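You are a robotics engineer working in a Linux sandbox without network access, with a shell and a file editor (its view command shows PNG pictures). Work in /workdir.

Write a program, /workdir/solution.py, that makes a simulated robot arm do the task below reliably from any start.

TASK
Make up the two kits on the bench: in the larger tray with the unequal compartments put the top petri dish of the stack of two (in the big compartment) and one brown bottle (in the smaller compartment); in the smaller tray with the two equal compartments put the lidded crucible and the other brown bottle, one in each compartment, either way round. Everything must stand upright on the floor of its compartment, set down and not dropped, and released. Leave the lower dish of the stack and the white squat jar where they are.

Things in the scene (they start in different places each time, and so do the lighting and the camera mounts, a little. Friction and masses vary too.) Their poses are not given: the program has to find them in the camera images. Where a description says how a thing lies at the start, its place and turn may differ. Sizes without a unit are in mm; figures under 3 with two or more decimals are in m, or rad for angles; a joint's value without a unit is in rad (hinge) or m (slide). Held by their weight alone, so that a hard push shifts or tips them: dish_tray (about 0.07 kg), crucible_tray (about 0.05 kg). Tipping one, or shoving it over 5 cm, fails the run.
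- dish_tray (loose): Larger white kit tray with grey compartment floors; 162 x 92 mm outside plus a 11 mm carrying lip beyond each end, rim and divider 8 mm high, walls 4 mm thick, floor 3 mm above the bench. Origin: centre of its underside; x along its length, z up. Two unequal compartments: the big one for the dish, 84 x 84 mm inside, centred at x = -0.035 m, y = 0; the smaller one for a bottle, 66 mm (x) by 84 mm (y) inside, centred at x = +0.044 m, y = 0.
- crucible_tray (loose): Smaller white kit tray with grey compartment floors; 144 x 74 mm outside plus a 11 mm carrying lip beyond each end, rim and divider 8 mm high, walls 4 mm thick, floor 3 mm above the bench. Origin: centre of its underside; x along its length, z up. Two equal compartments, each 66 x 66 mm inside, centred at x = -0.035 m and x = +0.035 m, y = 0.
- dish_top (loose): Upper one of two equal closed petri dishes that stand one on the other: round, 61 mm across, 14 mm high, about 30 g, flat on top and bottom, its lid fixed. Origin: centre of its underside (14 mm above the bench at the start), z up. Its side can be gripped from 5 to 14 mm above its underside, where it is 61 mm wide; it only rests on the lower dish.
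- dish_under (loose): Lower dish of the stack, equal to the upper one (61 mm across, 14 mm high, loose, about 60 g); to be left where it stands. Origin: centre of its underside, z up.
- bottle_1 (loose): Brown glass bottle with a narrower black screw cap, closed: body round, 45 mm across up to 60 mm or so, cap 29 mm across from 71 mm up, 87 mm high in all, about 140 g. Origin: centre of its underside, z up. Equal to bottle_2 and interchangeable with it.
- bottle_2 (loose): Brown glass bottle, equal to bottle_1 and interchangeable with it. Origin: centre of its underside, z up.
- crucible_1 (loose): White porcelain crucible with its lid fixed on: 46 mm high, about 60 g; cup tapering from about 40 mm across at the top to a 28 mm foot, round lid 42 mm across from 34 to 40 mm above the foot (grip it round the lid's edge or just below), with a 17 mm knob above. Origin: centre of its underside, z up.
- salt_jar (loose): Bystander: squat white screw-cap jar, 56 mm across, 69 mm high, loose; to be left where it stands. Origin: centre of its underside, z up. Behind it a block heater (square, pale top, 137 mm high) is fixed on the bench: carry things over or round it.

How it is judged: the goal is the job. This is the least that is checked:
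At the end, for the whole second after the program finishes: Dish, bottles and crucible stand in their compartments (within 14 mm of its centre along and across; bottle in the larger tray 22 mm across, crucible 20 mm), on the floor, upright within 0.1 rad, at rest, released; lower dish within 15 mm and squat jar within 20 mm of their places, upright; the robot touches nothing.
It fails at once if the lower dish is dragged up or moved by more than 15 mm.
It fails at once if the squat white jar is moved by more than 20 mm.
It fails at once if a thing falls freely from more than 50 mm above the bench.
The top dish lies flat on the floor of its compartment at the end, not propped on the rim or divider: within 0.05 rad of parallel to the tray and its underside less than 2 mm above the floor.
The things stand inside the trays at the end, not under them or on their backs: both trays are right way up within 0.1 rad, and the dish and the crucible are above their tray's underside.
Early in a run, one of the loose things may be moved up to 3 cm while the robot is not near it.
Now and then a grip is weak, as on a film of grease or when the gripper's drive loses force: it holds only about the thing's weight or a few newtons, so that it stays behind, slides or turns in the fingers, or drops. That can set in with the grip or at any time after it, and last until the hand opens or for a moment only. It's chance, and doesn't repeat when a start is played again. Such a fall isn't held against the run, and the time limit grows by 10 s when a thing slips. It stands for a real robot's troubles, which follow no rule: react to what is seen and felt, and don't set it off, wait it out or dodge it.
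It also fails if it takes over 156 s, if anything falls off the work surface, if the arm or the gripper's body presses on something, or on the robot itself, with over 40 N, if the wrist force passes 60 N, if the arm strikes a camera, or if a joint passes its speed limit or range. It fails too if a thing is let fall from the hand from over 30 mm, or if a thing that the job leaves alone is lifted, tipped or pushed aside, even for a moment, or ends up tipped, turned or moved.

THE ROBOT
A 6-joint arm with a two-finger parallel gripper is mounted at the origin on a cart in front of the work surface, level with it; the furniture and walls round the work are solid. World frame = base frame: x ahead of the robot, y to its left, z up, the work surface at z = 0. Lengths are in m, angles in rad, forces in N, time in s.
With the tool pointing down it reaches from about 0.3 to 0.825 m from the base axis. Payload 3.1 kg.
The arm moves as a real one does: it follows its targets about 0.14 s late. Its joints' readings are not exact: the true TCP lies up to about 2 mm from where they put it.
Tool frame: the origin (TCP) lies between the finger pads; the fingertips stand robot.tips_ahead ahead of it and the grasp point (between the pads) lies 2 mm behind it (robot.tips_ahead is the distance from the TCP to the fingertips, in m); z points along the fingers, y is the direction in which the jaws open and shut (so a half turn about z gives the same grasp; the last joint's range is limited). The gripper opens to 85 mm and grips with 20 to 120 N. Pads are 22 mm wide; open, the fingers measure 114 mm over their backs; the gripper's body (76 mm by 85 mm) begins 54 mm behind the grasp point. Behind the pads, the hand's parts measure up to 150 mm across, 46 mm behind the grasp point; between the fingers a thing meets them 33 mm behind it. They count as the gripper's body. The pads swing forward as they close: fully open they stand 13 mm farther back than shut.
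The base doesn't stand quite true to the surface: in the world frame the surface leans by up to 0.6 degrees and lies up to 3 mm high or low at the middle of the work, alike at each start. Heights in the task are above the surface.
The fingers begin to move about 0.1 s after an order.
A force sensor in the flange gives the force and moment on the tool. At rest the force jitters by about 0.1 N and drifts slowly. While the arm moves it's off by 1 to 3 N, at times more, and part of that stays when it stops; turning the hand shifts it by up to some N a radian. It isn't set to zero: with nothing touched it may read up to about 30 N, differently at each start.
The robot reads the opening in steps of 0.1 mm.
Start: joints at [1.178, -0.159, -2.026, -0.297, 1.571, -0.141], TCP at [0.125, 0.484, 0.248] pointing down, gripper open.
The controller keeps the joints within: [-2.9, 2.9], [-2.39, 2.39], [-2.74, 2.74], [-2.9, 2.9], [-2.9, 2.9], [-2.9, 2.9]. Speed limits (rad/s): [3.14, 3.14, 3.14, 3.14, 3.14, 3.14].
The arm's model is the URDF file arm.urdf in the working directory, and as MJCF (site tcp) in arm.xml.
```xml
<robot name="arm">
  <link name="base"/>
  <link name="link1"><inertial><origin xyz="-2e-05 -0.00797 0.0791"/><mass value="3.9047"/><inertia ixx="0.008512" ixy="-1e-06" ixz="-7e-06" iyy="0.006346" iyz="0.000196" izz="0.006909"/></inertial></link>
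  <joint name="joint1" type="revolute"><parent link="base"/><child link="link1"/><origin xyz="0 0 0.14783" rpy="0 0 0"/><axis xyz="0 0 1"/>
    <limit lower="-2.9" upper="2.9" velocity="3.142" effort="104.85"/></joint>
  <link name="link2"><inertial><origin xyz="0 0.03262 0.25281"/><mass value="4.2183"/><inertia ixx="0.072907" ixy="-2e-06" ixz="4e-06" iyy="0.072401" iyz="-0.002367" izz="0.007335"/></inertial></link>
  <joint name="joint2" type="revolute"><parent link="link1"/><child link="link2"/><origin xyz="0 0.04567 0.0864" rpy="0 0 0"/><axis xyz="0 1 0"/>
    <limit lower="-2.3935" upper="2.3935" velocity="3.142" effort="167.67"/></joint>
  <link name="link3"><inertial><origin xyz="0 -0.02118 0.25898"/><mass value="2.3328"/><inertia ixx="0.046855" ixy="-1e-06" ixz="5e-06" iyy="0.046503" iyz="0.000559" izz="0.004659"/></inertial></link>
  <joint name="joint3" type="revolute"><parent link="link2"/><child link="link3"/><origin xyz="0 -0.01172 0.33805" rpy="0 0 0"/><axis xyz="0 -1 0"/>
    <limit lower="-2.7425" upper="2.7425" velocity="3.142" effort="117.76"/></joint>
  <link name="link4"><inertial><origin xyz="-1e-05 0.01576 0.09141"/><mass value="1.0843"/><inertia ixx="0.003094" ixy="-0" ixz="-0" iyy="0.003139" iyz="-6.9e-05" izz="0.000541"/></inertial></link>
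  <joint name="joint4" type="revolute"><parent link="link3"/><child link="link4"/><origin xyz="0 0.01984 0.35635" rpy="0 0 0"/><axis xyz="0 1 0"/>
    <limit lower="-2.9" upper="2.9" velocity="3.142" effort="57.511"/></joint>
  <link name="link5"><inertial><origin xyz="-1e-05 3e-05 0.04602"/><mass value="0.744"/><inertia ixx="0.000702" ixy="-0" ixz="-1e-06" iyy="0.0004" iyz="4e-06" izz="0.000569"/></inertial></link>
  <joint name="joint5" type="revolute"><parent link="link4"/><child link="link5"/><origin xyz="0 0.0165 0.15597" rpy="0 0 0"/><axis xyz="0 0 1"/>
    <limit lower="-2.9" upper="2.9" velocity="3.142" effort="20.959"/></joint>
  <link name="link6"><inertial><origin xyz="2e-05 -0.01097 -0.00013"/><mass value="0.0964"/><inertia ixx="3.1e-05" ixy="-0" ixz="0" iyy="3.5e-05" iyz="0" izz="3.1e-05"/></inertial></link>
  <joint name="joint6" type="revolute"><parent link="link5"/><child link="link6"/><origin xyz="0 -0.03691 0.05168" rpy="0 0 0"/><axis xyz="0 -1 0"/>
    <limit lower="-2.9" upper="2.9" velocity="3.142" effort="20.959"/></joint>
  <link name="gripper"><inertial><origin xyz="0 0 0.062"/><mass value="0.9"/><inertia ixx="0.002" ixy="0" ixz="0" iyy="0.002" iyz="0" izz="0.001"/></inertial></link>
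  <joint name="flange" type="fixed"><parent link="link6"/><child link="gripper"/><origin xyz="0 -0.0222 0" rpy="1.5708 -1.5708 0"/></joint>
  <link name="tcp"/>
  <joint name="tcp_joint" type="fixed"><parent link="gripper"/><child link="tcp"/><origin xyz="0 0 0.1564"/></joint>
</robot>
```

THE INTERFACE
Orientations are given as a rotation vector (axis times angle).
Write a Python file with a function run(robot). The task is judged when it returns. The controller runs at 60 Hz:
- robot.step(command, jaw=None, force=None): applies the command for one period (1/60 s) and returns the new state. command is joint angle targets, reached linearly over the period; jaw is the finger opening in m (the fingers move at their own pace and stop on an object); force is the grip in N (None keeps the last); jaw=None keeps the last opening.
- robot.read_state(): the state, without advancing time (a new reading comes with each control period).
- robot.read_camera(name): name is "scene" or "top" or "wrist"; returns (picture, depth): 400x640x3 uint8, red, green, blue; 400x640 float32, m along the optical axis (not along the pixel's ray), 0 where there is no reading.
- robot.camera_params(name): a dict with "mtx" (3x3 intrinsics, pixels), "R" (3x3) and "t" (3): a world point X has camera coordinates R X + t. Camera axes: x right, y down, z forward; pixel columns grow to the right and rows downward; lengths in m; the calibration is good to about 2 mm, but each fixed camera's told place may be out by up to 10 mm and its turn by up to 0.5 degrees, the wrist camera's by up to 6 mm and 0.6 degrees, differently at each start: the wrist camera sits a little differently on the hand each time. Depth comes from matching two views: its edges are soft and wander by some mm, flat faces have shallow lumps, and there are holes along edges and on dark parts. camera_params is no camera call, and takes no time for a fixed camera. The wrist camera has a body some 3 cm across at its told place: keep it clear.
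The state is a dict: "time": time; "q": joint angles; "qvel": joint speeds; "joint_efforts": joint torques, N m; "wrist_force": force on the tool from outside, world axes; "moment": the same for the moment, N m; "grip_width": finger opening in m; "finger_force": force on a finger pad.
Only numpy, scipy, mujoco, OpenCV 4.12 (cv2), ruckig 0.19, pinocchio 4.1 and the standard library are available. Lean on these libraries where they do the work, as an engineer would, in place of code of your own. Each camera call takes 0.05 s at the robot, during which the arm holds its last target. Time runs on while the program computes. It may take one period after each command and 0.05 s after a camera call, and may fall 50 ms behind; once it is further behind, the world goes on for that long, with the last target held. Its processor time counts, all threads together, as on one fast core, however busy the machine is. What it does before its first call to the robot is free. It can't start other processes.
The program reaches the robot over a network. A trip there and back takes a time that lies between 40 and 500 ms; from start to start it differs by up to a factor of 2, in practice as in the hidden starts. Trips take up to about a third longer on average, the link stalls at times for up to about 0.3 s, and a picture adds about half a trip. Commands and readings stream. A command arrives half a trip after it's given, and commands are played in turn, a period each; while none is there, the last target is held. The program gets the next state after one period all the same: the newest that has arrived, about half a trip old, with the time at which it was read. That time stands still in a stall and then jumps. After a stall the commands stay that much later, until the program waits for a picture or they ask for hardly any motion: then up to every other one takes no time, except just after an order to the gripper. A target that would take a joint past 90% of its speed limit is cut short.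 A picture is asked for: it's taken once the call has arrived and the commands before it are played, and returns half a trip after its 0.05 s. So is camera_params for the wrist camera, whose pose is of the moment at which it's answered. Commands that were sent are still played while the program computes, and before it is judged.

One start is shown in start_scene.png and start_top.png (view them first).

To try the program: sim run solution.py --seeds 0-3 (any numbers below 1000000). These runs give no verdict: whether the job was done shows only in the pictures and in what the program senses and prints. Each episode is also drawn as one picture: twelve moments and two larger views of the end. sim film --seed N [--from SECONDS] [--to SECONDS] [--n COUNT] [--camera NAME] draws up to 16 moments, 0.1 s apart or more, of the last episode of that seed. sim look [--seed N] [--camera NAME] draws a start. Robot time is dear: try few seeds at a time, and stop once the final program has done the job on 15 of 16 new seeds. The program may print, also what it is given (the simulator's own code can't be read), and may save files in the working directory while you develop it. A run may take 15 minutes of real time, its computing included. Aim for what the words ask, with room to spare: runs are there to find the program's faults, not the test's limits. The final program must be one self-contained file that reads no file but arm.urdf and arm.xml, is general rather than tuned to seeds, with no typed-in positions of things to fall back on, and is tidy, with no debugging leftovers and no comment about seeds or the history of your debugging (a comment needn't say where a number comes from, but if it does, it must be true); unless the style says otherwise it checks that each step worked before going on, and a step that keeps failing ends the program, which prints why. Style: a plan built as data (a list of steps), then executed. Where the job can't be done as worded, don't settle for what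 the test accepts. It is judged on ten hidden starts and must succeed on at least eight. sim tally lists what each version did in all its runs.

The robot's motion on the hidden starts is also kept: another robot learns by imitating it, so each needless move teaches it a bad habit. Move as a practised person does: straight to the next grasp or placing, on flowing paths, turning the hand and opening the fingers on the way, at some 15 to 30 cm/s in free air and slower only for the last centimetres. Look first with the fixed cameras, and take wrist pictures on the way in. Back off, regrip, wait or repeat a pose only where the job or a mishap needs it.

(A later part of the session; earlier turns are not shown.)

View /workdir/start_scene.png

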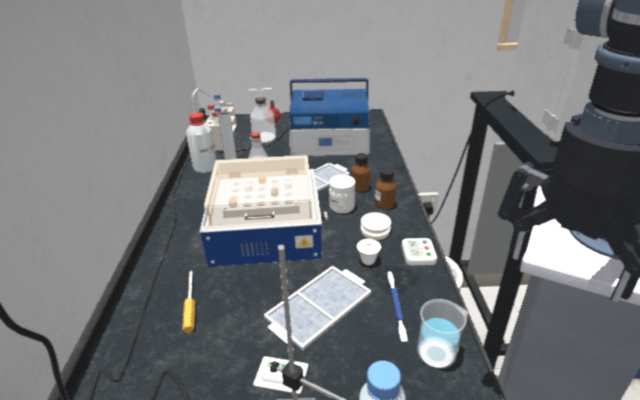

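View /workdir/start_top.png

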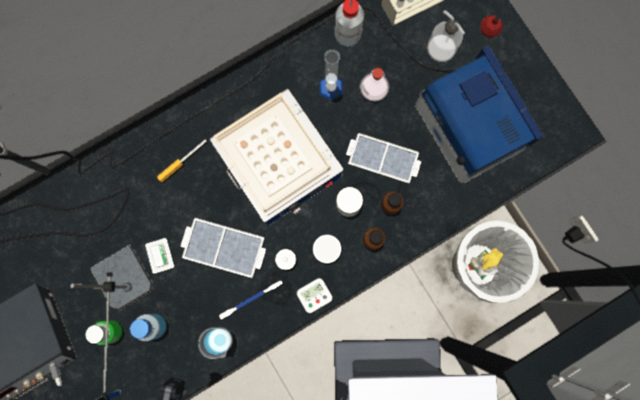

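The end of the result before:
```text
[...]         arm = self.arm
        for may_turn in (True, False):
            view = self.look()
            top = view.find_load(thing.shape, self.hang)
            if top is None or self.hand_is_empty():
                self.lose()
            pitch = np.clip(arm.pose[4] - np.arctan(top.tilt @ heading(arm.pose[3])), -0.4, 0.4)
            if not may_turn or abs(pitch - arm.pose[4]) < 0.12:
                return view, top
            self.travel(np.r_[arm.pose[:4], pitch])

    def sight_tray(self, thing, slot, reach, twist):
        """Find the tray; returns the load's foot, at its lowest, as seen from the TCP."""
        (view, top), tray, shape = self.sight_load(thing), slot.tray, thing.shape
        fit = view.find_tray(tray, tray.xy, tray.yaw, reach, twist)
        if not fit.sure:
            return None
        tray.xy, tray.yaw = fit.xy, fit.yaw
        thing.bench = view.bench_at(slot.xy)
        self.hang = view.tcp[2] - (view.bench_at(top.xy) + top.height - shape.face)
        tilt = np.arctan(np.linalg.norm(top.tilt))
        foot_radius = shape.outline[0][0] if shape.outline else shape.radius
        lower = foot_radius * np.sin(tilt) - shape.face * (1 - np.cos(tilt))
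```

```bash
cd /workdir && sed -n 915,972p solution.py; echo ......; sed -n 1245,1362p solution.py; sed -n 345,353p solution.py; cat ed.py dev.py
```

```text
            gap = np.linalg.norm(np.linspace(thing.xy, slot.xy, 20) - xy, axis=1).min()
            return (base + other.shape.height) * (gap < thing.shape.girth + other.shape.girth + MARGIN)

        def cost(moves):
            total, here, placed = 0.0, self.arm.pose[:2], {}
            for thing, slot in moves:
                others = [(t, placed.get(t)) for t in self.things if t not in (thing, self.lower_dish)]
                for end in (None, slot):
                    rooms = [room(thing, end)] + [room(thing, end, *other) for other in others]
                    costs = crowding(np.min(rooms, axis=0))
                    total += costs.min() * (1 + 2 * costs.mean())
                total += 3 * max(climb(thing, slot, *other) for other in others)
                total += distance(here, thing.xy) + distance(thing.xy, slot.xy)
                here, placed[thing] = slot.xy, slot
            return total

        options = [order for first, second in itertools.permutations(self.bottles)
                   for one, other in itertools.permutations(pair)
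                   for order in itertools.permutations([(self.dish, big), (first, small),
                                                        (self.crucible, one), (second, other)])]
        plan = [Step(action, thing, slot) for thing, slot in min(options, key=cost)
                for action in ("pick", "place")]
        return plan + [Step("inspect")]

    # ------------------------------------------------------------ moving

    def obstacles(self):
        """The clutter and the things; those that may have been moved unseen are made wider."""
        rows = [self.clutter.cylinders]
        for thing in self.things:
            if thing is not self.held:
                sure = thing.seen >= min(self.last_look, EARLY) and thing not in self.missing
                rows.append(thing.cylinders(slack=0.0 if sure else NUDGE))
        return np.vstack(rows)

    def choose_turn(self, thing, xy, base, turn_cost):
        """(yaw, pitch, room) for a grasp or a release: roomy, near the present turn, upright if it can be."""
        (yaw, pitch), yaws = self.arm.pose[3:], turns_at(xy)
        yaws = np.r_[np.clip(yaw, yaws[0], yaws[-1]), yaws]
        others = [t for t in self.things if t is not thing and (t is not self.lower_dish or base < 0.01)]
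        if base + thing.shape.tips - bool(self.held) * 0.011 * abs(pitch) < RIM + 0.001:
            others += self.trays
        cylinders = np.vstack([self.clutter.cylinders] + [other.cylinders() for other in others])

        def best(lean):
            room = self.grasp_room(thing.shape, xy, base, yaws, cylinders, lean)
            cost = crowding(room) + turn_cost * (np.abs(yaws - yaw) + abs(lean - pitch)) + 0.8 * abs(lean)
            return cost.min(), yaws[cost.argmin()], lean, room[cost.argmin()]

        choice = best(pitch if self.held else 0.0)
        if not self.held and (choice[3] < TIGHT or pitch):
            choice = min(choice, *(best(lean) for lean in LEANS))
        return choice[1:]

    def route(self, goal, jaw, lift_goal):
        """The poses of a move: straight or bowed round what is in the way, and no higher than needed."""
        arm, start, goal = self.arm, self.arm.pose, np.array(goal, float)
        span = distance(start[:2], goal[:2])
......
        tray.xy, tray.yaw = fit.xy, fit.yaw
        thing.bench = view.bench_at(slot.xy)
        self.hang = view.tcp[2] - (view.bench_at(top.xy) + top.height - shape.face)
        tilt = np.arctan(np.linalg.norm(top.tilt))
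        foot_radius = shape.outline[0][0] if shape.outline else shape.radius
        lower = foot_radius * np.sin(tilt) - shape.face * (1 - np.cos(tilt))
        return np.r_[top.xy + shape.face * np.cos(tilt) * top.tilt - view.tcp[:2], -self.hang - lower]

    def choose_spot(self, thing, slot):
        """(xy, yaw, pitch, room): the compartment's centre, or a little aside if that is tight."""
        options = [(slot.xy, *self.choose_turn(thing, slot.xy, FLOOR, TURN_ON_THE_SPOT))]
        if options[0][3] < 0.002:
            spots = slot.xy + 0.005 * np.vstack([slot.tray.axes, -slot.tray.axes])
            options += [(xy, *self.choose_turn(thing, xy, FLOOR, TURN_ON_THE_SPOT)) for xy in spots]
        return max(options, key=lambda option: option[3] - 0.3 * distance(option[0], slot.xy))

    def place(self, step):
        arm, thing, slot = self.arm, step.thing, step.slot
        yaw = self.choose_turn(thing, slot.xy, FLOOR, TURN_ON_THE_WAY)[0]
        for height, reach, twist in ((CARRY_HEIGHT, NUDGE + 0.012, 0.3), (2.5 * CARRY_HEIGHT, 0.07, 0.8)):
            self.travel([*slot.xy, self.bench + height + self.hang, yaw, arm.pose[4]])
            foot = self.sight_tray(thing, slot, reach, twist)
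            if foot is not None:
                break
        else:
            raise Mishap(f"the {slot.tray.name} is not where it was")
        spot, yaw, pitch, room = self.choose_spot(thing, slot)
        if room < -0.004:
            raise Mishap(f"there is no room for the hand over the {slot.tray.name}")
        goal = np.r_[spot, thing.bench + FLOOR] - Rotation.from_euler("z", yaw - arm.pose[3]).apply(foot)
        self.travel([*goal[:2], goal[2] + 0.0025, yaw, pitch], lift_goal=False)
        self.touch_down(goal[2])
        self.held, thing.xy, thing.base = None, spot, FLOOR
        arm.move_jaws(self.grip + 0.013)
        self.look(at=thing, settle=0.0)
        if not self.just_seen(thing):
            self.missing.add(thing)
            raise Mishap(f"the {thing.name} does not stand in its compartment")
        if distance(thing.xy, slot.xy) > 0.009 or abs(thing.base - FLOOR) > 0.002:
            raise Mishap(f"the {thing.name} does not stand well in its compartment")

    def touch_down(self, expected):
        """Creep down until the floor is felt, or the fingers have slid past where it must be."""
        arm, deadline = self.arm, self.arm.time + 4.0
        while arm.time < deadline:
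            speed = 0.009 if arm.pose[2] > expected else 0.004 if arm.pose[2] > expected - 0.008 else 0.0
            arm.step(arm.pose - [0, 0, DT * speed, 0, 0])
            if self.hand_is_empty():
                self.lose()
            gap, push = arm.tcp[2] - expected, arm.force_change()[2]
            firm = arm.state["finger_force"] > 0.8 * GRIP_FORCE
            if push > 5 or (push > 1.4 and gap < 0.002) or gap < (-0.005 if firm else -0.002):
                break
        arm.step(np.r_[arm.pose[:2], arm.tcp[2], arm.pose[3:]])

    def inspect(self, plan):
        """Rise clear and look over both kits; returns the things that are out of place."""
        arm = self.arm
        self.travel(np.r_[arm.pose[:2], max(arm.pose[2] + 0.06, 0.15), arm.pose[3], 0])
        self.look()
        top, wrong = arm.top_view(self.shift), []
        for step in plan:
            if step.action != "place":
                continue
            thing, tray = step.thing, step.slot.tray
            off = distance(thing.xy, step.slot.xy)
            if not self.just_seen(thing) and distance(thing.xy, arm.pose[:2]) > 0.15:
                disc = top.find_from_afar(thing.shape, FLOOR, thing.xy, 0.04)
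                fit = top.find_tray(tray, tray.xy, tray.yaw, 0.04)
                if disc and fit.sure:    # the top camera is good to some 8 mm
                    off = distance(disc.xy, fit.xy + step.slot.along * heading(fit.yaw)) - 0.008
            if off > 0.011:
                wrong.append(thing)
        return wrong

    # ------------------------------------------------------------ running the plan

    def execute(self, plan):
        """Carry out the steps in turn; after a mishap, that thing's steps are put back in front."""
        todo, failures = deque(plan), Counter()

        def again(thing, reason):
            failures[thing] += 1
            if failures[thing] >= TRIES:
                raise GiveUp(f"{reason} (try {TRIES} of {TRIES})")
            print(f"{self.arm.time:.1f} s: {reason}; trying again")
            return [step for step in plan if step.thing is thing]

        while todo:
            step = todo.popleft()
            try:
                if step.action == "inspect":
                    redo = [s for t in self.inspect(plan) for s in again(t, f"the {t.name} is out of place")]
                    todo.extend(redo + [step] if redo else [])
                else:
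                    getattr(self, step.action)(step)
            except Mishap as mishap:
                redo, rest = again(step.thing, mishap), [s for s in todo if s.thing is not step.thing]
                todo = deque(rest[:-1] + redo + rest[-1:] if isinstance(mishap, Blocked) else redo + rest)


def survey(arm):
    for _ in range(TRIES):
        try:
            return Job(arm)
        except Mishap as mishap:
            reason = str(mishap)
    raise GiveUp(reason)


def run(robot):
    arm = Arm(robot, mujoco.MjModel.from_xml_path("arm.xml"))
    try:
        job = survey(arm)
        job.execute(job.make_plan())
        print(f"{arm.time:.1f} s: both kits are made up")
    except GiveUp as reason:
        print(f"{arm.time:.1f} s: stopped: {reason}")
        image = np.where(valid, image, np.float32(10))
        brush = cv2.getStructuringElement(cv2.MORPH_ELLIPSE, (int(0.009 / cell) | 1,) * 2)
        thin = np.minimum(cv2.morphologyEx(image, cv2.MORPH_TOPHAT, brush) / 0.2, 1)
        border = np.minimum((image - cv2.erode(image, brush)) / 0.9, 1)
        ridge = np.where(valid, (thin + border) / 2 - 0.3, 0).astype(np.float32)
        lines = np.array([[[-length, y], [length, y]] for y in (-width, width)] +
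                         [[[x, -width], [x, width]] for x in (-length, tray.divider, length)])
        scores = []
        for yaw in yaws:
s=open('/workdir/solution.py').read()
def rep(a,b):
    global s
    assert s.count(a)==1,(s.count(a),a); s=s.replace(a,b)
def between(a,b,new):
    global s
    i=s.index(a); j=s.index(b,i); s=s[:i]+new+s[j:]
def save(): open('/workdir/solution.py','w').write(s)
import sys, pickle, time, numpy as np
sys.path.insert(0,'/workdir')
import solution as S
np.set_printoptions(precision=1,suppress=True,linewidth=200)
class Rec:
    def __init__(s,r): s.r=r; s.tips_ahead=r.tips_ahead; s.log=[]; s.pics=[]; s.job=None; s.ev=[]
    def read_state(s): return s.r.read_state()
    def camera_params(s,n): return s.r.camera_params(n)
    def read_camera(s,n): return s.r.read_camera(n)
    def step(s,q,**k):
        st=s.r.step(q,**k); s.log.append((s.job.arm.pose,k['jaw'],st)); return st
def wrap(cls,name,after):
    f=getattr(cls,name)
    def g(self,*a,**k):
        r=f(self,*a,**k); after(self,r,*a,**k); return r
    setattr(cls,name,g)
def run(robot):
    R=Rec(robot); mm=lambda x:(np.array(x)*1000).round(1)
    def P(*a): R.ev.append((len(R.log),R.job.arm.time,' '.join(map(str,a)))); print('%.1f'%R.job.arm.time,*a)
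    wrap(S.Job,'__init__',lambda j,r,*a:setattr(R,'job',j))
    keep=lambda a,v,*x:R.pics.append((a.time,v.picture,v.depth,v.mtx,v.rotation,v.eye,getattr(v,'tcp',None),getattr(v,'axes',None),a.state))
    wrap(S.Arm,'wrist_view',keep); wrap(S.Arm,'top_view',keep)
    wrap(S.Job,'make_plan',lambda j,r:P('plan',[s.thing.name for s in r if s.action=='pick'],'shift',mm(j.shift),'eye',mm(j.arm.wrist_eye)))
    note=S.Job.note
    def n(j,t,v,d):
        if d and S.distance(d.xy,t.xy)>0.005: P('  moved',t.name,mm(d.xy-t.xy),'%.2f'%d.score)
        note(j,t,v,d)
    S.Job.note=n
    wrap(S.Job,'pick',lambda j,r,s:P('picked',s.thing.name,'w',mm(j.grip),'base',mm(s.thing.base),'bench',mm(s.thing.bench),'hang',mm(j.hang)))
    info={}
    wrap(S.Job,'pick',lambda j,r,s:setattr(R,'ev0',len(R.log)))
    wrap(S.View,'find_tray',lambda v,r,t,near,*a:info.update(tray='%.2f/%.2f %s'%(r.score,r.rival,mm(r.xy-near))))
    wrap(S.View,'find_load',lambda v,r,*a:info.update(top=r and '%.2f %s tilt %.2f'%(r.score,mm(r.xy-v.tcp[:2]),np.linalg.norm(r.slope))))
    wrap(S.Job,'choose_turn',lambda j,r,*a:info.update(room=info.get('room',[])[-3:]+[round(float(r[2])*1000)]))
    wrap(S.Job,'sight_tray',lambda j,r,*a:info.update(sight='tray %s held %s hang %s'%(info['tray'],info['top'],mm(j.hang))))
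    wrap(S.Job,'touch_down',lambda j,r,e:info.update(td='touch %s over %s'%(mm(j.arm.tcp[2]-e),mm(R.log[-2][0][2]-j.arm.tcp[2]))))
    wrap(S.Job,'place',lambda j,r,s:P('placed','ff %.0f'%min(l[2]['finger_force'] for l in R.log[R.ev0:] if l[1]<j.grip),info['sight'],info['td'],'off',mm(s.thing.xy-s.slot.xy),'base',mm(s.thing.base),'room',info['room'],'pitch',j.arm.pose[4]))
    wrap(S.Job,'spot_fallen',lambda j,r,*a:r and P('  fallen',mm(r.foot),'%.2f %.2f'%(r.azimuth,r.elevation)))
    wrap(S.Righting,'plan',lambda j,r,*a:r and P('  right',np.round(r.reach[-1],3).tolist(),np.round(r.down,3).tolist()))
    try: S.run(R)
    finally:
        tag='%d'%(time.time_ns()//1000%10**9); print('log',tag)
        pickle.dump((R.log,R.pics,R.ev),open(f'/workdir/data/r{tag}.pkl','wb'))
```

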